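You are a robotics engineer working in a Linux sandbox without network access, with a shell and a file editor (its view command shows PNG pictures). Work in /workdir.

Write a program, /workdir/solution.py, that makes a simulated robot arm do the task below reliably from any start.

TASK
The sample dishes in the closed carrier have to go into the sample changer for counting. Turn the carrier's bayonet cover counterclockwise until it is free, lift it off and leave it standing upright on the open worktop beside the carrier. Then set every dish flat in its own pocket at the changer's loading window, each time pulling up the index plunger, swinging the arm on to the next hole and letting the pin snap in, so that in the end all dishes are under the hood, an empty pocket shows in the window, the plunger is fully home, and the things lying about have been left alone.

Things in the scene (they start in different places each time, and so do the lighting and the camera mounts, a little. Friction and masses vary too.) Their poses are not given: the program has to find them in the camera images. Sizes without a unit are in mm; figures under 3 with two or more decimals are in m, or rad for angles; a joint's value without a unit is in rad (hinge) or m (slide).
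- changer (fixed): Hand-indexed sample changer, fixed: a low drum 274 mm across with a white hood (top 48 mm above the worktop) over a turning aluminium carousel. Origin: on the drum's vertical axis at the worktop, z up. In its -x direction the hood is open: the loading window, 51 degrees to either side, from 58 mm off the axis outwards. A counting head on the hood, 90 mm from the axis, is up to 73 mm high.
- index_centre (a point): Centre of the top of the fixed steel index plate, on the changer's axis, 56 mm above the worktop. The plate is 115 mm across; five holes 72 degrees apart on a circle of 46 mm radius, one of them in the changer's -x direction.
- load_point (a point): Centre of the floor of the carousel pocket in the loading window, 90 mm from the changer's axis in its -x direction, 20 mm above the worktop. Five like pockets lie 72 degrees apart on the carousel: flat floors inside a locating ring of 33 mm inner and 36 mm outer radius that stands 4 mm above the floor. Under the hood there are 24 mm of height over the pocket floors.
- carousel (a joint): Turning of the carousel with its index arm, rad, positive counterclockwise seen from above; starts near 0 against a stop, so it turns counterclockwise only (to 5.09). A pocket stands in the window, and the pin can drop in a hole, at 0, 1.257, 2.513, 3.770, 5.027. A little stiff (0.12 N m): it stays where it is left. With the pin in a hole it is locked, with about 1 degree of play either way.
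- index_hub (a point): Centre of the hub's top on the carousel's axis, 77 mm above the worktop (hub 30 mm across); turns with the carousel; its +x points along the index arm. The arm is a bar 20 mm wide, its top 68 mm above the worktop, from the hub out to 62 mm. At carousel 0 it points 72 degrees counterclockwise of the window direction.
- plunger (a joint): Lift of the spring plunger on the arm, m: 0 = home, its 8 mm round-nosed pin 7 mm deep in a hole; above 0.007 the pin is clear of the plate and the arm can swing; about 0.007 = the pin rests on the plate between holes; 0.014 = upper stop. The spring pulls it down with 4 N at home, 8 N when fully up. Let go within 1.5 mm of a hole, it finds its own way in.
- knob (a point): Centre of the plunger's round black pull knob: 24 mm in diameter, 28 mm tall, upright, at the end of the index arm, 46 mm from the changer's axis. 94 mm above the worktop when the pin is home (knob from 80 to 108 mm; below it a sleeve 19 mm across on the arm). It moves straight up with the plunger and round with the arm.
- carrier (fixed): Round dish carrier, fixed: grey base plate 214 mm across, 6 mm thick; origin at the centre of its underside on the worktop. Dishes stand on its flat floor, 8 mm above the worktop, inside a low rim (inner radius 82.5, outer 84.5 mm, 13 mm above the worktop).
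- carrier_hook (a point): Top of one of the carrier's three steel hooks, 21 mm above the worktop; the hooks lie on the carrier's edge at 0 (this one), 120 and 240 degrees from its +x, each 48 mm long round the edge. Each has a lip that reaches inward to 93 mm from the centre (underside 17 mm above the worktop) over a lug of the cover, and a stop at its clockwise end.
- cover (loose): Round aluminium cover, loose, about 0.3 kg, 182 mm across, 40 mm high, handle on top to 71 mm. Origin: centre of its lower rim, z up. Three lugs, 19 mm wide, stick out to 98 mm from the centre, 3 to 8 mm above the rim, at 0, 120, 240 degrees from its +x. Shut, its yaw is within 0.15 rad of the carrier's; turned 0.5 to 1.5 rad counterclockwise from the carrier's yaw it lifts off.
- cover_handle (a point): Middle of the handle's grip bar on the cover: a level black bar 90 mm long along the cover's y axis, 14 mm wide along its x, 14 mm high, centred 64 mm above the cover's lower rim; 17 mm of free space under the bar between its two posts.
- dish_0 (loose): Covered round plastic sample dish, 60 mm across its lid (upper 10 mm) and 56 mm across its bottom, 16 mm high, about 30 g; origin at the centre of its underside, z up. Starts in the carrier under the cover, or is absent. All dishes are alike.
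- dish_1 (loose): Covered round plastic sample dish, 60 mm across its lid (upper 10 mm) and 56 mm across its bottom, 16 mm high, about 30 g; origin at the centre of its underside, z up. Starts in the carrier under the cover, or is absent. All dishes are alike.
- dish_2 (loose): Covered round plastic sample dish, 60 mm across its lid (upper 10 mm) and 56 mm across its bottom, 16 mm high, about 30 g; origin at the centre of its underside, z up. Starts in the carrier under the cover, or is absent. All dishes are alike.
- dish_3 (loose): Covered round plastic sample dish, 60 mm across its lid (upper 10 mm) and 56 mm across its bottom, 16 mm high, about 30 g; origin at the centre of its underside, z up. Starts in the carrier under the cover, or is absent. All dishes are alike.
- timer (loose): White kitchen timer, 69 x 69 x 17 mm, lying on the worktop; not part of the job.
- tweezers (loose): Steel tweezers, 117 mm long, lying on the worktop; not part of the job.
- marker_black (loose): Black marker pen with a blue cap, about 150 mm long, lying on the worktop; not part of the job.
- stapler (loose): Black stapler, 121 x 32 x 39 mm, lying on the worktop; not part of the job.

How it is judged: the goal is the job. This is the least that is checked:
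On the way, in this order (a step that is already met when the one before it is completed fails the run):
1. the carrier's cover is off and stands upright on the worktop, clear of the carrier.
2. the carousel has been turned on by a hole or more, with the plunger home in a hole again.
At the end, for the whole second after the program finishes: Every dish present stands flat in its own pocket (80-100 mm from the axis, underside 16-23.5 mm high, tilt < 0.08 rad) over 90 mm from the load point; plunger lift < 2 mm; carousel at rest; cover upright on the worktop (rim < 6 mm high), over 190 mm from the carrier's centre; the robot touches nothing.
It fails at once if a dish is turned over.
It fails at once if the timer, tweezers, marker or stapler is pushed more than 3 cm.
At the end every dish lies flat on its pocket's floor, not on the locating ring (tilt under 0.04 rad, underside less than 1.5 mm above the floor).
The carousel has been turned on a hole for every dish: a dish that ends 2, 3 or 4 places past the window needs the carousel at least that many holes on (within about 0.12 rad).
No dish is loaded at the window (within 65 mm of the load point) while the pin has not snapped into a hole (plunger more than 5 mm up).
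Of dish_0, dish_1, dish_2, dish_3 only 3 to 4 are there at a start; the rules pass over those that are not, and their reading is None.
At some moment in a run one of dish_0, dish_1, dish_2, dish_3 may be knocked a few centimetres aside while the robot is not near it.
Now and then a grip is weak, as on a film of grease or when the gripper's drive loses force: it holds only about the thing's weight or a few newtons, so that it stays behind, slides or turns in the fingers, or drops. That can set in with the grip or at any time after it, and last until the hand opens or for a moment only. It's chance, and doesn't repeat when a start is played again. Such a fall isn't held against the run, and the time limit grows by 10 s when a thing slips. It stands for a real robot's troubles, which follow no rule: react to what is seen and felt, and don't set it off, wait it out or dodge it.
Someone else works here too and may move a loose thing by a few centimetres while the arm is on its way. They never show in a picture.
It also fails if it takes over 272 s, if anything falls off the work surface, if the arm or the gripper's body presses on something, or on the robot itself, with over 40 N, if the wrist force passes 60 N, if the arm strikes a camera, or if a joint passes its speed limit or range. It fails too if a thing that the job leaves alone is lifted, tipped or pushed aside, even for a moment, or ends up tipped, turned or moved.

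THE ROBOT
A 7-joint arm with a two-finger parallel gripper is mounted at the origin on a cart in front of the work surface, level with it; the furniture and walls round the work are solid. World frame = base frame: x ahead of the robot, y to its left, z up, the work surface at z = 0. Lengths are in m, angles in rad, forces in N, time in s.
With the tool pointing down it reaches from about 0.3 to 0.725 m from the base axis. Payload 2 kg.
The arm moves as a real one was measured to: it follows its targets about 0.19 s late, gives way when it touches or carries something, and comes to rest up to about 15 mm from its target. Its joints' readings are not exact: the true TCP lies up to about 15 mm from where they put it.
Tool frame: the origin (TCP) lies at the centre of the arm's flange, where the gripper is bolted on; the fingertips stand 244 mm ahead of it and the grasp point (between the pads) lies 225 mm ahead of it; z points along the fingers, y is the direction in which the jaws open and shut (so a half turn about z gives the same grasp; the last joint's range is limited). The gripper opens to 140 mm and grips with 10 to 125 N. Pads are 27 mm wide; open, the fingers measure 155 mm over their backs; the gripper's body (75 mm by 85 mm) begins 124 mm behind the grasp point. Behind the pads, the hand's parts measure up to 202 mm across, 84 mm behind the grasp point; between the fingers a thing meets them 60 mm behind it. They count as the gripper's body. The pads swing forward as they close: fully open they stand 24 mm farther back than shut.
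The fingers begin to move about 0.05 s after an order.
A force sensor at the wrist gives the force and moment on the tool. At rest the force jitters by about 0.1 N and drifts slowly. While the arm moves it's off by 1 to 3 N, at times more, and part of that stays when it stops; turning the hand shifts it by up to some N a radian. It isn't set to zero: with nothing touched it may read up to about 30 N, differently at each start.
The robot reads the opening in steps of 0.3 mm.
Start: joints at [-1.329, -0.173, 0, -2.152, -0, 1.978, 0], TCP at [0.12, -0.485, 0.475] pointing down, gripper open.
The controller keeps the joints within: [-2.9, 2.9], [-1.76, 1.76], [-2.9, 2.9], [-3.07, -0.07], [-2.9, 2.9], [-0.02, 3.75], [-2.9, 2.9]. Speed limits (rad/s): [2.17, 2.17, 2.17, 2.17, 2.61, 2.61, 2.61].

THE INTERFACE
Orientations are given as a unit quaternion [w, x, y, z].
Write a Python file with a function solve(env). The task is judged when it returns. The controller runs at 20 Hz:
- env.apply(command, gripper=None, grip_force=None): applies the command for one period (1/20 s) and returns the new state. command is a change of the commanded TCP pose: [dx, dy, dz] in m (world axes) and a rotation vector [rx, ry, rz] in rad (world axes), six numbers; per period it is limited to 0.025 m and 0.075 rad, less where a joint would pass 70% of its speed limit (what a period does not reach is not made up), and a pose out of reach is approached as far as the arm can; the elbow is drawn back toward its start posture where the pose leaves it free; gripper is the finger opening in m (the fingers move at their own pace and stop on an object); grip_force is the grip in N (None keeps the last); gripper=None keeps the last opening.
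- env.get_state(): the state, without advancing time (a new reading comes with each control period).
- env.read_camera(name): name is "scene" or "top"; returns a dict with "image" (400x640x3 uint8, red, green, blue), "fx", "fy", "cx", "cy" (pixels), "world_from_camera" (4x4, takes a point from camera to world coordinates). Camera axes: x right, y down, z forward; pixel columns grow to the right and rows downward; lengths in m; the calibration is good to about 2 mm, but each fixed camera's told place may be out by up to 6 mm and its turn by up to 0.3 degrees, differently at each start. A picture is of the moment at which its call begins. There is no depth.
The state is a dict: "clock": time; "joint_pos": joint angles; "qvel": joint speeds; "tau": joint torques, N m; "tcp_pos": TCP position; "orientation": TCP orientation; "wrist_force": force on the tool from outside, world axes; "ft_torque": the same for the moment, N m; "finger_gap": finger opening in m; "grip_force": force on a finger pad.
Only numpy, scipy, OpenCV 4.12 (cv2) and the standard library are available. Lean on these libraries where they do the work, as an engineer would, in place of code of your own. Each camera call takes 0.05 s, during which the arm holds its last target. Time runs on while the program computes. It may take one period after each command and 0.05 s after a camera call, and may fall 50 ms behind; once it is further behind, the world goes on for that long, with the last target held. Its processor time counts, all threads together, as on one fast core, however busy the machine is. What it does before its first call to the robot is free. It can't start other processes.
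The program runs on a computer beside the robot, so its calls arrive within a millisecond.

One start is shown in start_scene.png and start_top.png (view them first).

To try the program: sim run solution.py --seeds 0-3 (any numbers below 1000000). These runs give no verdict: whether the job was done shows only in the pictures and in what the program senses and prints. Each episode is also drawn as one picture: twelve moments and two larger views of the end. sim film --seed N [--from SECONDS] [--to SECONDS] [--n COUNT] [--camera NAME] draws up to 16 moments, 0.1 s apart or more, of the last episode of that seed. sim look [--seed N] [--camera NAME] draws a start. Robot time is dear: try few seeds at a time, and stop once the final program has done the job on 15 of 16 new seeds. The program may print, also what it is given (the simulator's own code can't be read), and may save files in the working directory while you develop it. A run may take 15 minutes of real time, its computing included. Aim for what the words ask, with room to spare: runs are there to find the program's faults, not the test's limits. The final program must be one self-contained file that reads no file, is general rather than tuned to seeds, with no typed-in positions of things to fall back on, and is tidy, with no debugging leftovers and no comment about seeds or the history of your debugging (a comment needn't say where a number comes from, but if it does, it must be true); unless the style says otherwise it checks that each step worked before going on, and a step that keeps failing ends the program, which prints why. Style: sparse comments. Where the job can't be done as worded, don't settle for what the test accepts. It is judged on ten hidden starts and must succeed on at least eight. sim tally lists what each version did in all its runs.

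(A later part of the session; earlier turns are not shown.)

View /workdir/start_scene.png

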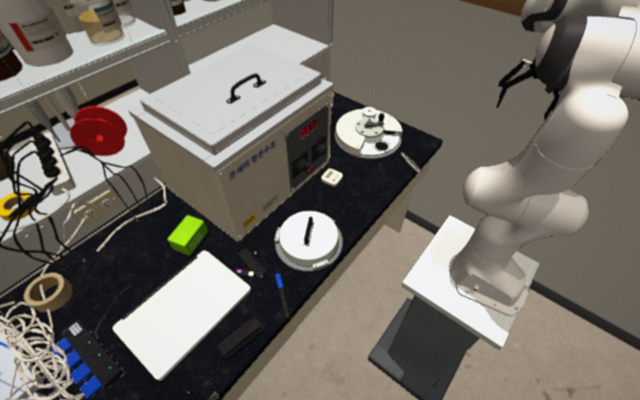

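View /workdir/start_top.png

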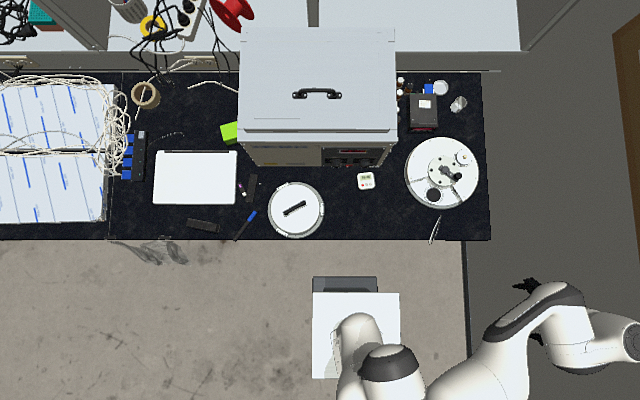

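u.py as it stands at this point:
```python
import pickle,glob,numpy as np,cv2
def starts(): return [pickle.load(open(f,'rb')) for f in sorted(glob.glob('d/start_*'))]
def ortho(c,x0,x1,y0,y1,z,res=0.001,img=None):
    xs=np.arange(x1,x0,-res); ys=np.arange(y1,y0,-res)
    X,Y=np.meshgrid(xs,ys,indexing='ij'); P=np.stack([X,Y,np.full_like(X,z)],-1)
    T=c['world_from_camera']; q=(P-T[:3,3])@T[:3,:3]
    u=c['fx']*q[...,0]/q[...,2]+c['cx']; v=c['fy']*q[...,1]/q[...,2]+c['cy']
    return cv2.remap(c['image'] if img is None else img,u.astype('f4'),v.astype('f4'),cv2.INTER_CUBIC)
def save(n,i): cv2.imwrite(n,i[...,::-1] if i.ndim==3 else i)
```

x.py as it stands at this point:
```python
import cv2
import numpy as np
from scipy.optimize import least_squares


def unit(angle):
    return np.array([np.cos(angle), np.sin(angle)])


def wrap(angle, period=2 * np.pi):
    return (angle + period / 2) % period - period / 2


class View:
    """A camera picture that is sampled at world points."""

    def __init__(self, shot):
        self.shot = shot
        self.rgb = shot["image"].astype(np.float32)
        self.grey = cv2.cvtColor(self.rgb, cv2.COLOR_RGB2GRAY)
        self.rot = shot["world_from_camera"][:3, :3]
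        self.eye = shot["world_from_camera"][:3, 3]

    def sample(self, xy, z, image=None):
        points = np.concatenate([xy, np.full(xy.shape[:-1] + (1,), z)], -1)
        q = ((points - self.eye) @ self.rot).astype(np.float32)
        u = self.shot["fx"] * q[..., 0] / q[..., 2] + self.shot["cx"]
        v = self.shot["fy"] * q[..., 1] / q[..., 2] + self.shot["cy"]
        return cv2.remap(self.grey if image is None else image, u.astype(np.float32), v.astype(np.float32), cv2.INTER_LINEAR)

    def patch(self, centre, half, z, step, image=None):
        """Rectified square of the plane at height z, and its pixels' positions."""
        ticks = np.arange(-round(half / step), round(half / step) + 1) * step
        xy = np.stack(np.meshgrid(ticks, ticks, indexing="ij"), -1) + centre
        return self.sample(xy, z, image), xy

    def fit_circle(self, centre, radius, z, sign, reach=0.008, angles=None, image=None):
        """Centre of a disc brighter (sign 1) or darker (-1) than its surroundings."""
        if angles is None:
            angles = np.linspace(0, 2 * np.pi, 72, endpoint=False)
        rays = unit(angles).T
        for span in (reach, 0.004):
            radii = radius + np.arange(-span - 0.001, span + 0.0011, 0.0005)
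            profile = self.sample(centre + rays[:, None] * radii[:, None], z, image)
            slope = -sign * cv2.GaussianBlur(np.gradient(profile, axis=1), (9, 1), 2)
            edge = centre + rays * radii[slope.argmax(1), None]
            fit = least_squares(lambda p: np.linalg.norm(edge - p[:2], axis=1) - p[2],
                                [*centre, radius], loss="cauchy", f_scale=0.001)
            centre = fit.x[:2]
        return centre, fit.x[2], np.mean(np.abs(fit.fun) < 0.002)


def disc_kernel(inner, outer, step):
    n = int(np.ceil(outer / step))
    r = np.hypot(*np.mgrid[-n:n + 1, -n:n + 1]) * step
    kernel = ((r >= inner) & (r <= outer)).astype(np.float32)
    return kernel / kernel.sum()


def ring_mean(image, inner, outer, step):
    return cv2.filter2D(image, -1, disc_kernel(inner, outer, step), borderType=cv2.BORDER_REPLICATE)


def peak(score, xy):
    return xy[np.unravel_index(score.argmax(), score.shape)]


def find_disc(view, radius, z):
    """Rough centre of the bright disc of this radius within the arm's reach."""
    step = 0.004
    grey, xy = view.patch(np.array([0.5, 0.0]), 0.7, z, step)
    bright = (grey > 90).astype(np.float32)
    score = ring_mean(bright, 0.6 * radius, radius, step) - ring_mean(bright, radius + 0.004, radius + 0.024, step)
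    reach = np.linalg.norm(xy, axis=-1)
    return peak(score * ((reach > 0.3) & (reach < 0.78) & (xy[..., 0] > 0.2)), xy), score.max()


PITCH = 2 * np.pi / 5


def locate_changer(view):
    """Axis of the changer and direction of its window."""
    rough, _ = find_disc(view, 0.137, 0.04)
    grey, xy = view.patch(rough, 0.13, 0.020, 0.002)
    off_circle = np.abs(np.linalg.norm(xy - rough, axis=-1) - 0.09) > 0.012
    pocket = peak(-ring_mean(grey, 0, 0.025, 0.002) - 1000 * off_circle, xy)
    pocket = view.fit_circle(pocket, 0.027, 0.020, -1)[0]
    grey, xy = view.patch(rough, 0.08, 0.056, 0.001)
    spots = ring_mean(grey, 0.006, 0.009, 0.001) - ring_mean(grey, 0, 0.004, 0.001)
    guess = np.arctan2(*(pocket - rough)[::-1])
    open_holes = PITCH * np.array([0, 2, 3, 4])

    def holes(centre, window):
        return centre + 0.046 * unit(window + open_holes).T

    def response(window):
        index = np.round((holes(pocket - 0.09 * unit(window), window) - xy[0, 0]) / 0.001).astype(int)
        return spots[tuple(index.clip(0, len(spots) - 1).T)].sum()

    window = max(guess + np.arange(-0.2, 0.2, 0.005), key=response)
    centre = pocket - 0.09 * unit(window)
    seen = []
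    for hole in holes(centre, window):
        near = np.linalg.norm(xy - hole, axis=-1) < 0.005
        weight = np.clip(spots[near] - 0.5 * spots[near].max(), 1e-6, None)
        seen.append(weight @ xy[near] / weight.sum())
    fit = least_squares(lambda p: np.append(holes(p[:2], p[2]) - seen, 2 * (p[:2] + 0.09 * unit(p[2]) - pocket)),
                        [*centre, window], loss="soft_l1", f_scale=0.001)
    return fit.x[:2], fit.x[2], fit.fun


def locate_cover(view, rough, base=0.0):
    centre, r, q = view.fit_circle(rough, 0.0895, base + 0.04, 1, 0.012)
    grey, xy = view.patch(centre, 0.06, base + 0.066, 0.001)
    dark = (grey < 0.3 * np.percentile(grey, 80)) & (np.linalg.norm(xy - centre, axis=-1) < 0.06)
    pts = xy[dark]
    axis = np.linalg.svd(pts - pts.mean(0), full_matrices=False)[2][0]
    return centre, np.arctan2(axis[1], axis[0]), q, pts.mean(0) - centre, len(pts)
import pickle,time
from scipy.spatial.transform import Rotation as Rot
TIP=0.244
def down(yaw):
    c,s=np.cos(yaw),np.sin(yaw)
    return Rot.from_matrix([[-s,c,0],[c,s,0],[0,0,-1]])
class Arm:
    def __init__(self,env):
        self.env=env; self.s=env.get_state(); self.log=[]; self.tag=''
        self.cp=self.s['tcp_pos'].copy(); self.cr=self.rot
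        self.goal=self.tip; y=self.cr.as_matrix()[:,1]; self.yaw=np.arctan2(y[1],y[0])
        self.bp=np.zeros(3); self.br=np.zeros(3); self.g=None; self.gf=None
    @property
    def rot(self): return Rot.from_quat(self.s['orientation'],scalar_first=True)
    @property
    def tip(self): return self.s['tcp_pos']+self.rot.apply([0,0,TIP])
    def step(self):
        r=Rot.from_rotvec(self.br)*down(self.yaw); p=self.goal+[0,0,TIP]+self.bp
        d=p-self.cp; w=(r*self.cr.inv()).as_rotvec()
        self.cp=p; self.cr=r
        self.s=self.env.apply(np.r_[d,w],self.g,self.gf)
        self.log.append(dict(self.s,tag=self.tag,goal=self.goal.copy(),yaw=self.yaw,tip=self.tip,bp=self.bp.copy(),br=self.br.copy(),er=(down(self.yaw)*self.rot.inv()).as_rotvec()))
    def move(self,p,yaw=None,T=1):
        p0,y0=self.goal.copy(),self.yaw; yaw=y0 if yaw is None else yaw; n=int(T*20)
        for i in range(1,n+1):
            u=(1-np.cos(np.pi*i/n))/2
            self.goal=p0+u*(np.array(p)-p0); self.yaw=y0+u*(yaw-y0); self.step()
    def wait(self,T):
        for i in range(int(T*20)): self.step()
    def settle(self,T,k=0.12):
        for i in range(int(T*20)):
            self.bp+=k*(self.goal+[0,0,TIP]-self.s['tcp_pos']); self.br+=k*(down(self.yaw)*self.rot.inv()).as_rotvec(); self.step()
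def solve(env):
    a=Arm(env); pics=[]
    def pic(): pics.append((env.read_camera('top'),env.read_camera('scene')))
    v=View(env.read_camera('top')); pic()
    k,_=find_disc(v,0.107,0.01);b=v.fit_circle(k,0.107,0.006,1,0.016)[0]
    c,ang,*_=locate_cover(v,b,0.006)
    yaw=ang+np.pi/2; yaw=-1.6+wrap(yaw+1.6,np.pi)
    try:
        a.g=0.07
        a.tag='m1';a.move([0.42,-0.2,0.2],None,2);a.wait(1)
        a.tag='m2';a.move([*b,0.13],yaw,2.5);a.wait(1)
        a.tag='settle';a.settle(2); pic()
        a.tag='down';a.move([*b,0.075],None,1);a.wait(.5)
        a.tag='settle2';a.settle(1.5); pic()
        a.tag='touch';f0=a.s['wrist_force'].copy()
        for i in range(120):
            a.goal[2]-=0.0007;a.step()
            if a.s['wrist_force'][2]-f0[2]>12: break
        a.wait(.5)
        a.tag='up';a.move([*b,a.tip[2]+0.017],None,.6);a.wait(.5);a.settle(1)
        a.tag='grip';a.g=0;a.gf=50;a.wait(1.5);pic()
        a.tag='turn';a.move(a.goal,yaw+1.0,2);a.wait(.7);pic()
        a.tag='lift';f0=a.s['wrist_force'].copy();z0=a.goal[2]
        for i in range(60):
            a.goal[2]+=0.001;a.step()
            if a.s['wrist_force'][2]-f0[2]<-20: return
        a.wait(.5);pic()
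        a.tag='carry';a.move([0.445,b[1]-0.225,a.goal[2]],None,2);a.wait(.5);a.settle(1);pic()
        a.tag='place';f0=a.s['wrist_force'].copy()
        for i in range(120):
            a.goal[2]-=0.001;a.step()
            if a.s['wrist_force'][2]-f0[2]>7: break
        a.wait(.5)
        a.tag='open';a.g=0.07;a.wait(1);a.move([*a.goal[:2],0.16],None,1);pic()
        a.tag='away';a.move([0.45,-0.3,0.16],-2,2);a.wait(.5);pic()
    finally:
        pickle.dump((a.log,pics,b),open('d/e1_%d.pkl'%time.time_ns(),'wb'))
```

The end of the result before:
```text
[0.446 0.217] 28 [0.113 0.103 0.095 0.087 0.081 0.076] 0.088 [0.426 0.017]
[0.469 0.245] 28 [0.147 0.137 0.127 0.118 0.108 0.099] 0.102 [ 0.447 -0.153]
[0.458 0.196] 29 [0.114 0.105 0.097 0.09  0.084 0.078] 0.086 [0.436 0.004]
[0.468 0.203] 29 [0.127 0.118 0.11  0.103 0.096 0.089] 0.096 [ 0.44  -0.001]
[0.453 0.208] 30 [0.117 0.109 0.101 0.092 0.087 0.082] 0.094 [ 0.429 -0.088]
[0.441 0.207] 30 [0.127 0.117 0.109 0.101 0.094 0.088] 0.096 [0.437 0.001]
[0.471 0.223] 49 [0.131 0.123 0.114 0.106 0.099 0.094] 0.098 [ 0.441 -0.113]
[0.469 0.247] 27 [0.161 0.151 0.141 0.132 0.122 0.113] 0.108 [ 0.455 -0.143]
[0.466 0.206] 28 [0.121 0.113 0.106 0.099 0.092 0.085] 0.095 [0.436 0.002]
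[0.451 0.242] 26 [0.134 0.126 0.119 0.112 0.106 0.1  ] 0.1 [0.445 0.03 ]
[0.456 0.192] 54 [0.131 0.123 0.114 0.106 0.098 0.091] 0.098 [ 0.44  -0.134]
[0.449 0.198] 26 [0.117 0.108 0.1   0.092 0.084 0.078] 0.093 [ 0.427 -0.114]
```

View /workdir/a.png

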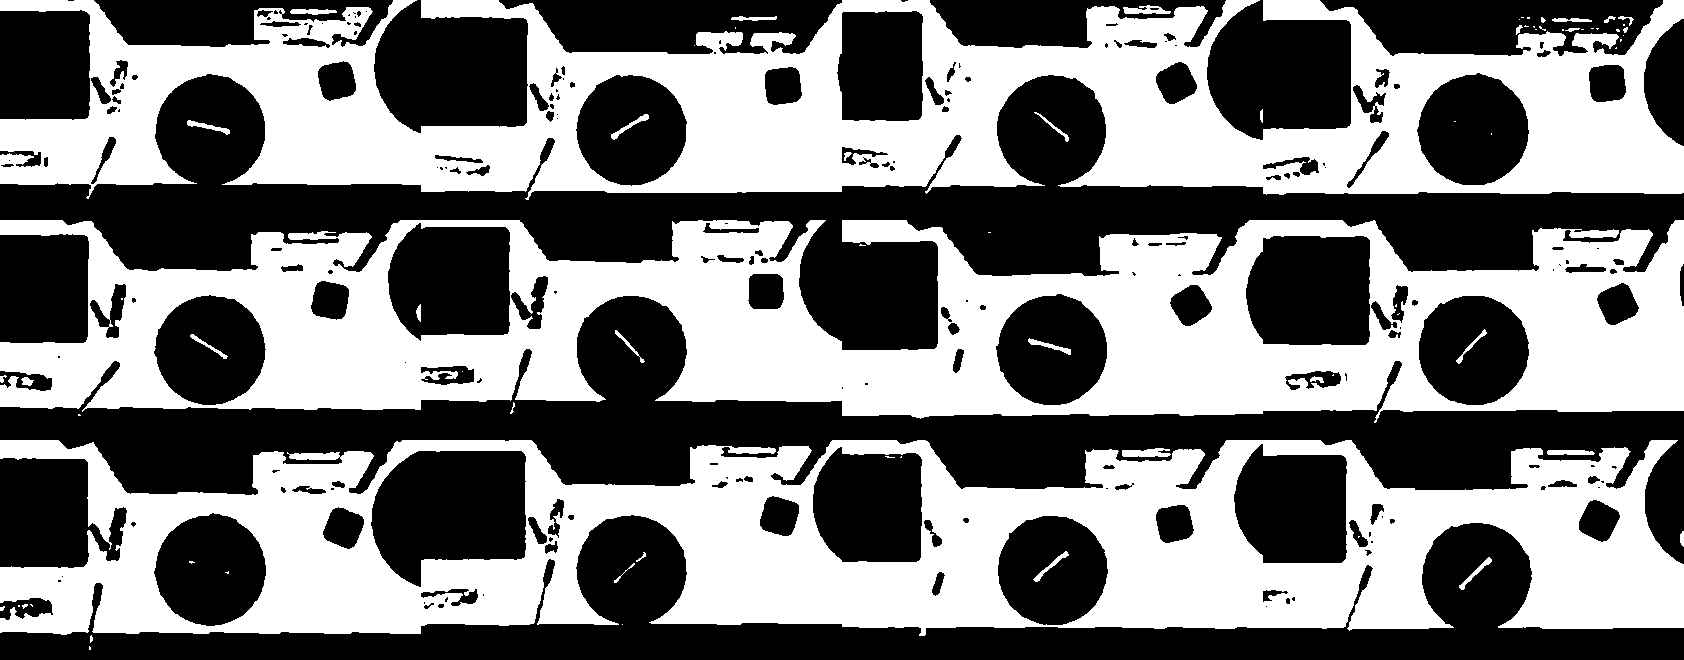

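```bash
cd /workdir; cat > solution.py <<'E'
"""Unload the dish carrier into the hand-indexed sample changer.

Things are found in the top camera's picture. The picture is tied to the arm's own
readings by feeling for the cover's handle and for the plunger's knob.
"""
import cv2
import numpy as np
from scipy import ndimage
from scipy.optimize import least_squares
from scipy.spatial.transform import Rotation

DT = 0.05
TIP = 0.244
LAG = 0.17
GAIN_P, GAIN_I = 1.3, 5.0
UP = np.array([0.0, 0.0, 1.0])
TRAVEL_Z = 0.13
TRIES = 4

CARRIER_RADIUS, PLATE_Z, FLOOR_Z = 0.107, 0.006, 0.008
COVER_RADIUS, COVER_HEIGHT, BAR_Z = 0.091, 0.040, 0.064
DISH_RADIUS, DISH_HEIGHT = 0.030, 0.016
DISH_GRIP_Z = 0.0075  # fingertips above the underside of a held dish
PITCH = 2 * np.pi / 5
POCKET_ORBIT, POCKET_Z, PAD_RADIUS = 0.090, 0.020, 0.027
KNOB_ORBIT, KNOB_TOP, KNOB_GRIP_Z = 0.046, 0.108, 0.086
HOOD_Z, INDEX_Z, INDEX_RADIUS = 0.048, 0.056, 0.058


class Failure(Exception):
    """A step did not work."""


def unit(angle):
    return np.array([np.cos(angle), np.sin(angle)])


def level(angle):
    return np.array([np.cos(angle), np.sin(angle), 0.0])


def bearing(v):
    return np.arctan2(v[1], v[0])


def distance(a, b):
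    return np.linalg.norm(np.subtract(a, b), axis=-1)


def wrap(angle, period=2 * np.pi):
    return (angle + period / 2) % period - period / 2


def circle(centre, radius, angles=np.linspace(0, 2 * np.pi, 72, endpoint=False)):
    return centre + radius * unit(angles).T


# ---------------------------------------------------------------- vision

class View:
    """A camera picture that is sampled at world points."""

    def __init__(self, shot):
        self.shot = shot
        self.grey = cv2.cvtColor(shot["image"], cv2.COLOR_RGB2GRAY).astype(np.float32)
        self.rot = shot["world_from_camera"][:3, :3]
        self.eye = shot["world_from_camera"][:3, 3]

    def sample(self, xy, z):
        q = (xy - self.eye[:2]) @ self.rot[:2] + (z - self.eye[2]) * self.rot[2]
        u = self.shot["fx"] * q[..., 0] / q[..., 2] + self.shot["cx"]
        v = self.shot["fy"] * q[..., 1] / q[..., 2] + self.shot["cy"]
        return cv2.remap(self.grey, u.astype(np.float32), v.astype(np.float32), cv2.INTER_LINEAR)

    def patch(self, centre, half, z, step):
        """A rectified square of the plane at height z, and its pixels' positions."""
        ticks = np.arange(-round(half / step), round(half / step) + 1) * step
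        xy = np.stack(np.meshgrid(ticks, ticks, indexing="ij"), -1) + centre
        return self.sample(xy, z), xy

    def fit_disc(self, centre, radius, z, sign=1, reach=0.005):
        """Centre of a disc brighter (sign 1) or darker (-1) than its surroundings,
        and the share of its outline that was found."""
        rays = circle(0, 1)
        for span in (reach, 0.004):
            radii = radius + np.arange(-span - 0.001, span + 0.0011, 0.0005)
            profile = self.sample(centre + rays[:, None] * radii[:, None], z)
            slope = -sign * cv2.GaussianBlur(np.gradient(profile, axis=1), (9, 1), 2)
            edge = centre + rays * radii[slope.argmax(1), None]
            fit = least_squares(lambda p: distance(edge, p[:2]) - p[2], [*centre, radius],
                                loss="cauchy", f_scale=0.001, max_nfev=12)
            centre = fit.x[:2]
        found = (np.abs(distance(edge, centre) - radius) < 0.002) & (slope.max(1) > 0.7)
        return centre, found.mean()


def ring_mean(image, inner, outer, step):
    n = int(np.ceil(outer / step))
    r = np.hypot(*np.mgrid[-n:n + 1, -n:n + 1]) * step
    kernel = ((r >= inner) & (r <= outer)).astype(np.float32)
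    return cv2.filter2D(image, -1, kernel / kernel.sum(), borderType=cv2.BORDER_REPLICATE)


def peak(score, xy):
    return xy[np.unravel_index(score.argmax(), score.shape)]


def find_bright_disc(view, radius, z):
    """Rough centre of the bright disc of this radius within the arm's reach."""
    step = 0.004
    grey, xy = view.patch(np.zeros(2), 0.9, z, step)
    bright = (grey > 90).astype(np.float32)
    score = ring_mean(bright, 0.6 * radius, radius, step) - ring_mean(bright, radius + step, radius + 0.024, step)
    reach = distance(xy, 0)
    return peak(score * ((reach > 0.3) & (reach < 0.78) & (xy[..., 0] > 0.2)), xy)


def find_carrier(view):
    rough = find_bright_disc(view, CARRIER_RADIUS, PLATE_Z)
    centre, found = view.fit_disc(rough, CARRIER_RADIUS, PLATE_Z, reach=0.018)
    if found < 0.5:
        raise Failure("the carrier is not in sight")
    return centre


def find_hooks(view, carrier):
    """Points that outline the carrier's three hooks."""
    def outline(yaw, radii):
        angles = (yaw + np.arange(3)[:, None] * 2 * np.pi / 3 + np.linspace(-0.24, 0.24, 13)).ravel()
        return np.array([circle(carrier, r, angles) for r in radii])

    yaw = max(np.arange(0, 2 * np.pi / 3, 0.03), key=lambda a: view.sample(outline(a, (0.097, 0.101)), 0.021).mean())
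    return outline(yaw, (0.093, 0.100, 0.107)).reshape(-1, 2)


def find_changer(view):
    """The changer's axis and its window's direction, from the pocket and the four open holes."""
    rough = find_bright_disc(view, 0.137, 0.04)
    grey, xy = view.patch(rough, 0.13, POCKET_Z, 0.002)
    off_orbit = np.abs(distance(xy, rough) - POCKET_ORBIT) > 0.012
    pocket = peak(-ring_mean(grey, 0, 0.025, 0.002) - 1000 * off_orbit, xy)
    pocket, found = view.fit_disc(pocket, PAD_RADIUS, POCKET_Z, -1, 0.008)
    grey, xy = view.patch(rough, 0.08, INDEX_Z, 0.001)
    spots = ring_mean(grey, 0.006, 0.009, 0.001) - ring_mean(grey, 0, 0.004, 0.001)

    def holes(centre, window):
        return circle(centre, KNOB_ORBIT, window + PITCH * np.array([0, 2, 3, 4]))

    def response(window):
        index = (holes(pocket - POCKET_ORBIT * unit(window), window) - xy[0, 0]) / 0.001
        return ndimage.map_coordinates(spots, index.T, order=1).sum()

    window = max(bearing(pocket - rough) + np.arange(-0.2, 0.2, 0.005), key=response)
    centre = pocket - POCKET_ORBIT * unit(window)
    seen = []
    for hole in holes(centre, window):
        near = distance(xy, hole) < 0.005
        weight = np.clip(spots[near] - 0.5 * spots[near].max(), 1e-6, None)
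        seen.append(weight @ xy[near] / weight.sum())
    fit = least_squares(
        lambda p: np.append(holes(p[:2], p[2]) - seen, 2 * (p[:2] + POCKET_ORBIT * unit(p[2]) - pocket)),
        [*centre, window], loss="soft_l1", f_scale=0.001)
    if found < 0.6 or np.median(np.abs(fit.fun)) > 0.001:
        raise Failure("the changer is not in sight")
    return fit.x[:2], fit.x[2]


def find_cover(view, near, reach, base):
    """The cover's centre and the direction across its handle, for a rim at height base."""
    step = 0.002
    grey, xy = view.patch(near, reach + 0.1, base + COVER_HEIGHT, step)
    bright = (grey > 0.7 * np.percentile(grey, 95)).astype(np.float32)
    score = ring_mean(bright, 0.055, 0.088, step) - ring_mean(bright, 0, 0.008, step) / 4
    centre = peak(score * (distance(xy, near) < reach), xy)
    centre, _ = view.fit_disc(centre, 0.0895, base + COVER_HEIGHT)
    grey, xy = view.patch(centre, 0.06, base + BAR_Z, 0.001)
    bar = xy[(grey < 0.3 * np.percentile(grey, 80)) & (distance(xy, centre) < 0.06)]
    if not 500 < len(bar) < 2500:
        raise Failure("the cover's handle is not in sight")
    return centre, bearing(np.linalg.svd(bar - bar.mean(0), full_matrices=False)[2][1])


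def find_dishes(view, centre, reach, base):
    """Centres of the dishes that stand at height base on a dark ground."""
    step = 0.002
    grey, xy = view.patch(centre, reach + 0.04, base + DISH_HEIGHT, step)
    score = ring_mean(grey, 0, 0.027, step) - ring_mean(grey, 0.032, 0.038, step)
    tops = (score == ndimage.maximum_filter(score, 15)) & (score > 30) & (distance(xy, centre) < reach)
    fits = [view.fit_disc(spot, DISH_RADIUS, base + DISH_HEIGHT) for spot in xy[tops]]
    return [spot for spot, found in fits if found > 0.7]


class Worktop:
    """The bare worktop round the carrier, its front edge and the wall behind the carrier."""
    STEP = 0.002

    def __init__(self, view, carrier):
        self.carrier = carrier
        grey, self.xy = view.patch(carrier, 0.42, 0.0, self.STEP)
        grey = cv2.GaussianBlur(grey, (0, 0), 1)
        r = distance(self.xy, carrier)
        self.bare = grey < np.median(grey[(r > 0.115) & (r < 0.14)]) + 22
        x = self.xy[:, 0, 0]
        beside = np.abs(self.xy[0, :, 1] - carrier[1])
        self.front = x[(x < carrier[0]) & (self.bare[:, beside > 0.12].mean(1) < 0.4)].max()
        behind = (x > carrier[0] + CARRIER_RADIUS + 0.006) & (self.bare[:, beside < 0.06].mean(1) < 0.5)
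        self.wall = x[behind].min() if behind.any() else x[-1]

    def cover_spot(self, side):
        """The roomiest place for the cover on the given side of the carrier."""
        x = self.xy[..., 0]
        room = ndimage.distance_transform_edt(self.bare | (x < self.front + 0.006)) * self.STEP
        away = distance(self.xy, self.carrier)
        score = 2 * np.minimum(room, 0.110) + np.minimum(x - self.front, 0.098) - 0.02 * away
        allowed = ((x > self.front + 0.055) & (away > 0.212) & (away < 0.33) & (room > 0.098)
                   & ((self.xy - self.carrier) @ side > 0))
        if not allowed.any():
            raise Failure("there is no room for the cover beside the carrier")
        return peak(np.where(allowed, score, -1), self.xy)


def plan_grasp(dish, obstacles, wall, preferred):
    """Merit, jaw direction and opening of the best grasp on a dish."""
    best = (-np.inf, 0.0, 0.0)
    offsets = obstacles[distance(obstacles, dish) < 0.08] - dish
    for yaw in bearing(dish) - np.pi / 2 + np.arange(-2.4, 2.41, 0.06):
        along, across = np.abs(offsets @ unit(yaw)), np.abs(offsets @ unit(yaw + np.pi / 2))
        for opening in (0.068, 0.072, 0.076, 0.082):
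            gaps = np.hypot(np.maximum(np.abs(along - opening / 2 - 0.004) - 0.004, 0), np.maximum(across - 0.0135, 0))
            # the knuckles and the lobe on the wrist stick out farthest toward the wall
            knuckles = (0.065 + 0.27 * opening) * abs(np.cos(yaw)) + 0.02 * abs(np.sin(yaw))
            lobe = 0.03 + 0.062 * np.cos(yaw + np.pi / 4)
            wall_gap = wall - dish[0] - max(knuckles, lobe) - 0.008
            room = min(gaps.min(initial=1.0), opening / 2 - DISH_RADIUS, wall_gap)
            best = max(best, (room - 0.0006 * abs(yaw - preferred), yaw, opening))
    return best


# ---------------------------------------------------------------- arm

def hand_down(yaw):
    """Tool pointing down, its jaws opening along the direction yaw."""
    c, s = unit(yaw)
    return Rotation.from_matrix([[-s, c, 0], [c, s, 0], [0, 0, -1]])


def easy_yaw(yaw, xy):
    """The one of two equivalent jaw directions that keeps the last joint nearer its middle."""
    middle = bearing(xy) - np.pi / 2
    return middle + wrap(yaw - middle, np.pi)


def setback(opening):
    """How far the fingertips stand behind their shut position."""
    return 0.1 * (1 - np.sqrt(1 - (opening / 0.2 - 0.049) ** 2))


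class Arm:
    """Servos the shut fingertips' position to `goal`, with the hand pointing down."""

    def __init__(self, env):
        self.env = env
        self.read(env.get_state())
        self.sent = self.state["tcp_pos"].copy(), self.rot
        self.goal, self.yaw = self.tip.copy(), bearing(self.rot.apply([0, 1, 0]))
        self.trim, self.tilt_trim = np.zeros(3), np.zeros(3)
        self.held_axes = np.eye(3)
        self.opening, self.grip = self.gap, 20.0
        self.tare()

    def read(self, state):
        self.state = state
        self.rot = Rotation.from_quat(np.roll(state["orientation"], -1))
        self.tip = state["tcp_pos"] + self.rot.apply(TIP * UP)
        self.gap = state["finger_gap"]

    def tare(self):
        self.zero = self.state["wrist_force"].copy()

    @property
    def force(self):
        return self.state["wrist_force"] - self.zero

    def step(self, shift=np.zeros(3), turn=0.0):
        error = self.held_axes @ (self.goal - self.tip)
        tilt = (hand_down(self.yaw) * self.rot.inv()).as_rotvec()
        self.trim = np.clip(self.trim + GAIN_I * DT * error, -0.03, 0.03)
        self.tilt_trim = np.clip(self.tilt_trim + GAIN_I * DT * tilt, -0.08, 0.08)
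        self.goal, self.yaw = self.goal + shift, self.yaw + turn
        rot = Rotation.from_rotvec(GAIN_P * tilt + self.tilt_trim) * hand_down(self.yaw + turn * LAG / DT)
        flange = self.goal + shift * LAG / DT + GAIN_P * error + self.trim - rot.apply(TIP * UP)
        move, spin = flange - self.sent[0], (rot * self.sent[1].inv()).as_rotvec()
        move /= max(1, np.linalg.norm(move) / 0.024)
        spin /= max(1, np.linalg.norm(spin) / 0.072)
        self.sent = self.sent[0] + move, Rotation.from_rotvec(spin) * self.sent[1]
        self.read(self.env.apply(np.concatenate([move, spin]), self.opening, self.grip))

    def wait(self, seconds):
        for _ in range(round(seconds / DT)):
            self.step()

    def settle(self, tolerance=0.001, seconds=1.2):
        calm = 0
        for _ in range(round(seconds / DT)):
            calm = calm + 1 if distance(self.goal, self.tip) < tolerance else 0
            if calm == 3:
                return
            self.step()

    def relax(self):
        self.goal = self.tip.copy()

    def follow(self, path, seconds, limit, stop=None):
        """Run along path(0..1) -> (position, yaw); False if a force or stop() cuts it short."""
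        n = max(round(seconds / DT), 1)
        over = 0
        for u in (1 - np.cos(np.pi * np.arange(1, n + 1) / n)) / 2:
            position, yaw = path(u)
            self.step(position - self.goal, yaw - self.yaw)
            over = over + 1 if np.linalg.norm(self.force) > limit else 0
            if over == 2 or (stop and stop()):
                self.relax()
                return False
        return True

    def try_move(self, target, yaw=None, speed=0.22, limit=20.0, stop=None):
        start, yaw0 = self.goal.copy(), self.yaw
        target = np.asarray(target)
        turn = 0.0 if yaw is None else yaw - yaw0
        wrist = abs(turn - bearing(target) + bearing(start))
        length = distance(target, start)
        seconds = max(length / speed, max(abs(turn), wrist) / 0.8, 3.2 * np.sqrt(length), 0.3)
        return self.follow(lambda u: (start + u * (target - start), yaw0 + u * turn), seconds, limit, stop)

    def move(self, target, yaw=None, speed=0.22):
        self.tare()
        if not self.try_move(target, yaw, speed):
            raise Failure("the hand ran into something")

    def rise(self, z):
        if self.goal[2] < z:
            self.move([*self.goal[:2], z])

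    def probe(self, direction, reach, force=3.5, speed=0.02):
        """Creep along direction until something pushes back; returns the tip there, or None."""
        over = 0
        for _ in range(round(reach / speed / DT)):
            self.step(direction * speed * DT)
            over = over + 1 if -self.force @ direction > force else 0
            if over == 2:
                self.relax()
                return self.tip.copy()
        return None

    def open(self, opening):
        self.opening = opening
        for _ in range(20):
            self.step()
            if abs(self.gap - opening) < 0.002:
                return

    def close(self, width, grip, yielding=False):
        """Shut the jaws on a thing; a yielding hand lets the thing draw it sideways."""
        self.grip, self.opening = grip, self.gap
        if yielding:
            self.held_axes = np.eye(3) - np.outer(level(self.yaw), level(self.yaw))
        while self.opening > width - 0.012:
            self.opening = max(self.opening - 0.005, 0.0)
            self.step()
        self.opening = 0.0
        self.wait(0.3)
        if yielding:
            self.goal += (np.eye(3) - self.held_axes) @ (self.tip - self.goal)
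            self.held_axes = np.eye(3)
        return self.holds(width)

    def holds(self, width):
        return width - 0.006 < self.gap < width + 0.004

    def feel_middle(self):
        """Push the held thing to both ends of its play along the jaws; stays at the middle."""
        jaws = level(self.yaw)
        ends = [self.probe(sign * jaws, 0.02, 5.0) for sign in (1, -1)]
        if any(end is None for end in ends):
            raise Failure("the held thing gives way")
        self.goal += jaws * (jaws @ (np.mean(ends, axis=0) - self.goal))
        self.settle(0.001, 0.5)


# ---------------------------------------------------------------- job

class Job:
    """Positions are kept as the camera sees them and turned into arm readings by `at`."""

    def __init__(self, env):
        self.env = env
        self.arm = Arm(env)
        view = self.look()
        self.carrier = find_carrier(view)
        self.hooks = find_hooks(view, self.carrier)
        self.axis, self.window = find_changer(view)
        self.pocket = self.axis + POCKET_ORBIT * unit(self.window)
        self.worktop = Worktop(view, self.carrier)
        self.cover, self.cover_yaw = find_cover(view, self.carrier, 0.01, PLATE_Z)
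        self.anchors = {}
        self.hole = 0

    def look(self, camera="top"):
        return View(self.env.read_camera(camera))

    def at(self, xy, z):
        """The arm's reading at a seen point: shifted, turned and scaled to match the anchors."""
        if not self.anchors:
            return np.array([*xy, z])
        (seen, felt), *others = self.anchors.values()
        point = np.array([*xy, z])
        if not others:
            return point + felt - seen
        span, change = (others[0][0] - seen)[:2], others[0][1] - others[0][0] - (felt - seen)
        share = complex(*(point - seen)[:2]) / complex(*span)
        shift = share * complex(*change[:2])
        return point + felt - seen + [shift.real, shift.imag, share.real * change[2]]

    def seen_at(self, tip):
        xy = tip[:2]
        for _ in range(3):
            xy = xy + (tip - self.at(xy, 0))[:2]
        return xy

    def retry(self, name, action):
        for _ in range(TRIES):
            try:
                return action()
            except Failure as failure:
                print(f"{self.arm.state['clock']:.0f} s, {name}: {failure}")
                self.let_go()
        raise Failure(f"{name} failed {TRIES} times")

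    def let_go(self):
        arm = self.arm
        arm.relax()
        arm.open(min(max(arm.opening, arm.gap + 0.014), 0.14))
        arm.rise(self.at(self.seen_at(arm.tip), TRAVEL_Z)[2])

    def stand_back(self, yaw=None):
        """Wait between carrier and changer, where the arm hides neither, and look."""
        between = unit(bearing(self.carrier + self.axis)) * 0.42
        self.arm.move(self.at(between, TRAVEL_Z), yaw)
        return self.look()

    # ------------------------------------------------------------ cover

    def feel_cover(self):
        """Anchor the arm to the shut cover: its top for height, its handle for position."""
        arm = self.arm
        yaw = easy_yaw(self.cover_yaw + 0.5, self.carrier) - 0.5
        endwise = easy_yaw(yaw + np.pi / 2, self.carrier)
        top = PLATE_Z + COVER_HEIGHT
        arm.opening = 0.08
        arm.move(self.at(self.carrier, TRAVEL_Z), yaw)
        arm.tare()
        arm.try_move(self.at(self.carrier, top + 0.016), speed=0.07, limit=6.0)
        touch = arm.probe(-UP, 0.05)
        if touch is None or abs(touch[2] + setback(0.08) - top) > 0.02:
            raise Failure("the cover's top is not where it was seen")
        top_felt = touch[2] + setback(0.08)
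        arm.move([*arm.goal[:2], top_felt + 0.010])
        arm.tare()
        if not arm.close(0.014, 40, yielding=True):
            raise Failure("the handle is not between the fingers")
        arm.feel_middle()
        arm.open(0.13)
        arm.move([*arm.goal[:2], top_felt], endwise)
        arm.settle(0.002)
        arm.tare()
        if not arm.close(0.090, 40, yielding=True):
            raise Failure("the handle's ends are not between the fingers")
        arm.feel_middle()
        self.anchors["carrier"] = np.array([*self.carrier, top]), np.array([*arm.goal[:2], top_felt])
        arm.open(0.12)
        arm.move(self.at(self.carrier, top + 0.004), yaw)

    def grip_cover(self, base):
        arm = self.arm
        arm.open(0.05)
        arm.tare()
        if not arm.try_move(self.at(self.cover, base + COVER_HEIGHT + 0.008), speed=0.07, limit=6.0):
            arm.move(arm.goal + 0.008 * UP)
        arm.settle()
        arm.tare()
        if not arm.close(0.014, 70, yielding=True):
            raise Failure("the handle is not between the fingers")

    def remove_cover(self):
        arm = self.arm
        self.grip_cover(PLATE_Z)
        centre, yaw = self.at(self.carrier, PLATE_Z + COVER_HEIGHT + 0.008), arm.yaw
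        if not arm.follow(lambda u: (centre, yaw + u), 2.2, 25.0):
            raise Failure("the cover does not turn")
        arm.wait(0.3)
        spot = self.worktop.cover_spot(self.axis - self.carrier)
        arm.tare()
        carry_z = 0.036 + COVER_HEIGHT + 0.008
        if not arm.try_move(self.at(self.carrier, carry_z), speed=0.04, limit=15.0) or not arm.holds(0.014):
            raise Failure("the cover does not lift off")
        arm.move(self.at(spot, carry_z), speed=0.15)
        arm.settle(0.0015)
        arm.tare()
        arm.try_move(self.at(spot, COVER_HEIGHT + 0.014), speed=0.05, limit=5.0)
        arm.probe(-UP, 0.02, 5.0)
        arm.open(0.05)
        arm.rise(TRAVEL_Z)
        self.cover, self.cover_yaw = spot, arm.yaw

    # ------------------------------------------------------------ changer

    def knob_angle(self, hole):
        return self.window + PITCH * (hole + 1)

    def knob(self, angle):
        return self.axis + KNOB_ORBIT * unit(angle)

    def feel_knob(self):
        """Anchor the arm to the locked plunger's knob."""
        arm = self.arm
        knob = self.knob(self.knob_angle(self.hole))
        yaw = bearing(knob) - np.pi / 2 - np.pi / 4
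        arm.opening = 0.075
        arm.move(self.at(knob, TRAVEL_Z), yaw)
        arm.tare()
        if not arm.try_move(self.at(knob, KNOB_GRIP_Z + 0.002), speed=0.06, limit=6.0):
            raise Failure("the fingers landed on something beside the knob")
        for attempt in range(4):
            arm.move(arm.goal, yaw + attempt % 2 * np.pi / 2)
            arm.settle(0.0015)
            arm.tare()
            before = arm.goal.copy()
            arm.close(0.024, 30, yielding=True)
            arm.feel_middle()
            arm.open(0.06)
            if attempt and distance(arm.goal, before) < 0.009:
                break
        else:
            raise Failure("the knob cannot be found between the fingers")
        felt = arm.goal[:2].copy()
        arm.move([*felt, self.at(knob, KNOB_TOP + 0.012)[2]])
        arm.open(0.0)
        arm.tare()
        touch = arm.probe(-UP, 0.03)
        if touch is None:
            raise Failure("the knob's top is not there")
        self.anchors["changer"] = np.array([*knob, KNOB_TOP]), np.array([*felt, touch[2]])
        arm.rise(self.at(knob, TRAVEL_Z)[2])

    def swing(self):
        arm = self.arm
        start, end = self.knob_angle(self.hole), self.knob_angle(self.hole + 1)
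        turn = easy_yaw((start + end) / 2 + np.pi / 2, self.axis) - (start + end) / 2
        arm.opening = 0.05
        arm.move(self.at(self.knob(start), TRAVEL_Z), start + turn)
        arm.tare()
        if not arm.try_move(self.at(self.knob(start), KNOB_GRIP_Z), speed=0.07, limit=6.0):
            raise Failure("the fingers landed on something beside the knob")
        arm.settle()
        arm.tare()
        if not arm.close(0.024, 50, yielding=True):
            raise Failure("the knob is not between the fingers")
        lifted = KNOB_GRIP_Z + 0.011
        arm.try_move(self.at(self.knob(start), lifted), limit=15.0)
        arm.settle(0.001, 0.6)

        def arc(u):
            angle = start + u * (end - start)
            return self.at(self.knob(angle), lifted), angle + turn

        if not arm.follow(arc, 2.4, 20.0):
            raise Failure("the index arm does not swing")
        arm.settle(0.0007)
        arm.probe(-UP, 0.014, 2.0)
        arm.open(0.05)
        arm.rise(self.at(self.knob(end), TRAVEL_Z)[2])
        self.hole += 1

    # ------------------------------------------------------------ dishes

    def pick(self, dishes):
        arm = self.arm
        tangent = easy_yaw(self.window + np.pi / 2, self.pocket)
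        fixed = [self.hooks, circle(self.cover, COVER_RADIUS)]
        plans = [plan_grasp(dish, np.vstack(fixed + [circle(d, DISH_RADIUS) for d in dishes if d is not dish]),
                            self.worktop.wall, tangent) for dish in dishes]
        best = np.argmax([plan[0] for plan in plans])
        dish, (_, yaw, arm.opening) = dishes[best], plans[best]
        arm.move(self.at(dish, 0.10), yaw)
        arm.move(self.at(dish, FLOOR_Z + DISH_HEIGHT + 0.012))
        arm.settle(0.0015)
        self.look("scene")
        arm.tare()
        if not arm.try_move(self.at(dish, FLOOR_Z + DISH_GRIP_Z - setback(0.06)), speed=0.025, limit=5.0):
            raise Failure("a finger landed on something")
        arm.settle()
        if not arm.close(2 * DISH_RADIUS, 20):
            raise Failure("no dish between the fingers")
        arm.move(self.at(dish, 0.092))

    def place(self):
        arm = self.arm
        outward = level(self.window)
        tangent = easy_yaw(self.window + np.pi / 2, self.pocket)
        hold = DISH_GRIP_Z - setback(0.06)
        clear = self.pocket + 0.008 * outward[:2]
        arm.move(self.at(clear, 0.092), tangent)
        arm.tare()
        if not arm.try_move(self.at(clear, 0.038 + hold), speed=0.07, limit=6.0):
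            raise Failure("the dish landed on something above the pocket")
        arm.settle(0.0015)
        arm.tare()
        line = arm.goal.copy()
        touch = arm.probe(-outward, 0.022, 3.0, 0.015)
        if touch is None:
            raise Failure("the dish does not meet the index plate")
        line += outward * (outward @ (touch - line) + POCKET_ORBIT + 0.001 - INDEX_RADIUS - DISH_RADIUS)
        print('radial', outward @ (line - self.at(self.pocket, 0)))
        arm.move([*line[:2], self.at(self.pocket, POCKET_Z + 0.008 + hold)[2]])
        arm.settle(0.0007)
        arm.tare()
        touch = arm.probe(-UP, 0.016, 3.0, 0.015)
        print('seat', touch - [*line[:2], self.at(self.pocket, POCKET_Z + hold)[2]])
        arm.open(0.074)
        arm.rise(self.at(self.pocket, TRAVEL_Z)[2])

    def run(self):
        self.stand_back()
        self.feel_cover()
        self.remove_cover()
        self.feel_knob()
        print(self.anchors, [b - a for a, b in self.anchors.values()])
        while dishes := find_dishes(self.stand_back(), self.carrier, 0.1, FLOOR_Z):
            self.pick(dishes)
            self.place()
            self.stand_back()
            self.swing()


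def solve(env):
    try:
        Job(env).run()
    except Failure as failure:
        print(f"Stopped: {failure}")
E
cat > harness.py <<'E'

import pickle as _pk, sys as _sys, zlib as _z, traceback as _tb
_solve = solve
class _Env:
    def __init__(s, env): s.env=env; s.log=[]; s.pics=[]
    def get_state(s): return s.env.get_state()
    def _tag(s):
        f=_sys._getframe(2); t=[]; a=None
        while f:
            o=f.f_locals.get('self')
            if isinstance(o,Arm): a=o; inner=f.f_code.co_name
            elif isinstance(o,Job): t.append('%s:%d'%(f.f_code.co_name,f.f_lineno))
            f=f.f_back
        return (t[0] if t else '')+('/'+inner if a else ''),a,t
    def apply(s,c,g=None,gf=None):
        st=s.env.apply(c,g,gf); tag,a,_=s._tag()
        r=Rotation.from_quat(np.roll(st['orientation'],-1))
        s.log.append(dict(st,tag=tag,goal=a.goal.copy(),yaw=a.yaw,tip=st['tcp_pos']+r.apply([0,0,TIP]),bp=a.trim.copy(),zero=a.zero,er=(hand_down(a.yaw)*r.inv()).as_rotvec()))
        return st
    def read_camera(s,n):
        p=s.env.read_camera(n); s.pics.append(dict(p,name=n,clock=s.env.get_state()['clock'],tag=s._tag()[2])); return p
def solve(env):
    e=_Env(env)
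    try: _solve(e)
    except Exception: print(_tb.format_exc())
    e.read_camera('top'); e.read_camera('scene')
    key='%04d'%(int(abs(e.pics[0]['world_from_camera'][:3,3].sum())*1e6)%10000)
    print('log',key)
    _pk.dump((e.log,e.pics),open('d/r_%s.pkl'%key,'wb'))
E
cat > show.py <<'E'
from u import *
import sys
np.set_printoptions(precision=1,suppress=True,linewidth=220,formatter={'float':lambda x:'%5.1f'%x})
L,pics=pickle.load(open('d/r_%s.pkl'%sys.argv[1],'rb'))
t0=L[0]['ft_torque']
def pr(l): print('%6.2f %-22s'%(l['clock'],l['tag']),l['tip']*1e3,'e',(l['tip']-l['goal'])*1e3,'er',l['er']*1e3,'F',l['wrist_force']-l['zero'],'Mz %.1f gap %.1f gf %.0f'%((l['ft_torque']-t0)[2],l['finger_gap']*1e3,l['grip_force']))
if len(sys.argv)>4:
    for l in [l for l in L if float(sys.argv[2])<=l['clock']<=float(sys.argv[3])][::int(sys.argv[4])]: pr(l)
else:
    for l,m in zip(L,L[1:]+[{'tag':0}]):
        if l['tag']!=m['tag'] and (len(sys.argv)<3 or float(sys.argv[2])<=l['clock']<=float(sys.argv[3])): pr(l)
E
cat > go.sh <<'E'
cat solution.py harness.py > x.py; sim run x.py --seeds $1
E
cat > t3.py <<'E'
from u import *
from solution import *
np.set_printoptions(precision=4,suppress=True)
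for s in starts():
    v=View(s['top'][0]); c=find_carrier(v); a,w=find_changer(v); W=Worktop(v,c); k,y=find_cover(v,c,0.01,PLATE_Z); h=find_hooks(v,c)
    print(c,a,round(w,2),W.front.round(3),W.wall.round(3),W.cover_spot(a-c),k-c,round(wrap(y-bearing(h[6]-c),np.pi/3),2))
E
python3 t3.py
```

```text
[0.4457 0.2173] [ 0.571  -0.2455] -3.14 0.336 0.616 [ 0.4037 -0.0667] [-0.0011 -0.0005] -0.05
[0.469  0.2445] [ 0.5842 -0.3057] 2.31 0.345 0.627 [0.433  0.0285] [-0.0008 -0.0005] 0.1
[0.4583 0.1958] [ 0.5743 -0.2514] 2.98 0.344 0.628 [ 0.4063 -0.0142] [-0.0013 -0.    ] -0.05
[0.4676 0.2029] [ 0.5614 -0.2751] 2.64 0.34 0.622 [ 0.4196 -0.0131] [-0.0011 -0.0005] -0.08
[0.4527 0.2077] [ 0.5883 -0.2843] 2.36 0.335 0.615 [ 0.4207 -0.1043] [-0.0006 -0.0003] 0.12
[0.4412 0.2068] [ 0.5873 -0.264 ] 2.55 0.339 0.619 [ 0.4192 -0.0112] [-0.0011 -0.0006] 0.06
[0.4708 0.2226] [ 0.5794 -0.3021] 2.63 0.341 0.625 [0.4248 0.0086] [-0.0014 -0.0003] 0.06
[0.4694 0.2467] [ 0.5997 -0.3019] 2.99 0.347 0.631 [0.4274 0.0307] [-0.0013 -0.0008] 0.0
[0.4658 0.2057] [ 0.5652 -0.2537] 3.0 0.34 0.624 [ 0.4158 -0.0083] [-0.0007 -0.0005] 0.02
[0.4513 0.2419] [ 0.5844 -0.257 ] 2.49 0.343 0.623 [0.4333 0.0219] [-0.0011 -0.0007] 0.07
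[0.456  0.1924] [ 0.5963 -0.3061] 2.42 0.34 0.622 [ 0.426  -0.1316] [-0.0007 -0.0006] 0.04
Traceback (most recent call last):
  File "/workdir/t3.py", line 5, in <module>
    v=View(s['top'][0]); c=find_carrier(v); a,w=find_changer(v); W=Worktop(v,c); k,y=find_cover(v,c,0.01,PLATE_Z); h=find_hooks(v,c)
                           ~~~~~~~~~~~~^^^
  File "/workdir/solution.py", line 122, in find_carrier
    raise Failure("the carrier is not in sight")
solution.Failure: the carrier is not in sight
```

```bash
cd /workdir; python3 - <<'E'
s=open('solution.py').read()
s=s.replace("""    rough = find_bright_disc(view, CARRIER_RADIUS, PLATE_Z)
    centre, found = view.fit_disc(rough, CARRIER_RADIUS, PLATE_Z, reach=0.018)
    if found < 0.5:""","""    rough, _ = find_cover(view, find_bright_disc(view, CARRIER_RADIUS, PLATE_Z), 0.03, PLATE_Z)
    centre, found = view.fit_disc(rough, CARRIER_RADIUS, PLATE_Z)
    if found < 0.4:""")
open('solution.py','w').write(s)
E
python3 t3.py | tail -2; sh go.sh 0
```

```text
[0.456  0.1924] [ 0.5963 -0.3061] 2.42 0.34 0.622 [ 0.426  -0.1316] [-0.0008 -0.0006] 0.04
[0.4351 0.1913] [ 0.5844 -0.2815] 2.58 0.331 0.613 [ 0.4071 -0.1087] [-0.0002  0.0004] 0.12
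seed 0: ran (7.12 s, 0.12 s of it while the program computed)
  peaks (forces smoothed over 0.04 s; joint_speed as a share of its limit): {'wrist_N': 7.85, 'joint_speed': 0.43}
  printed:
    Stopped: the cover's top is not where it was seen
    log 8151
seed 0 drawn, picture: /workdir/pics/film_14_0.png
1 run
```

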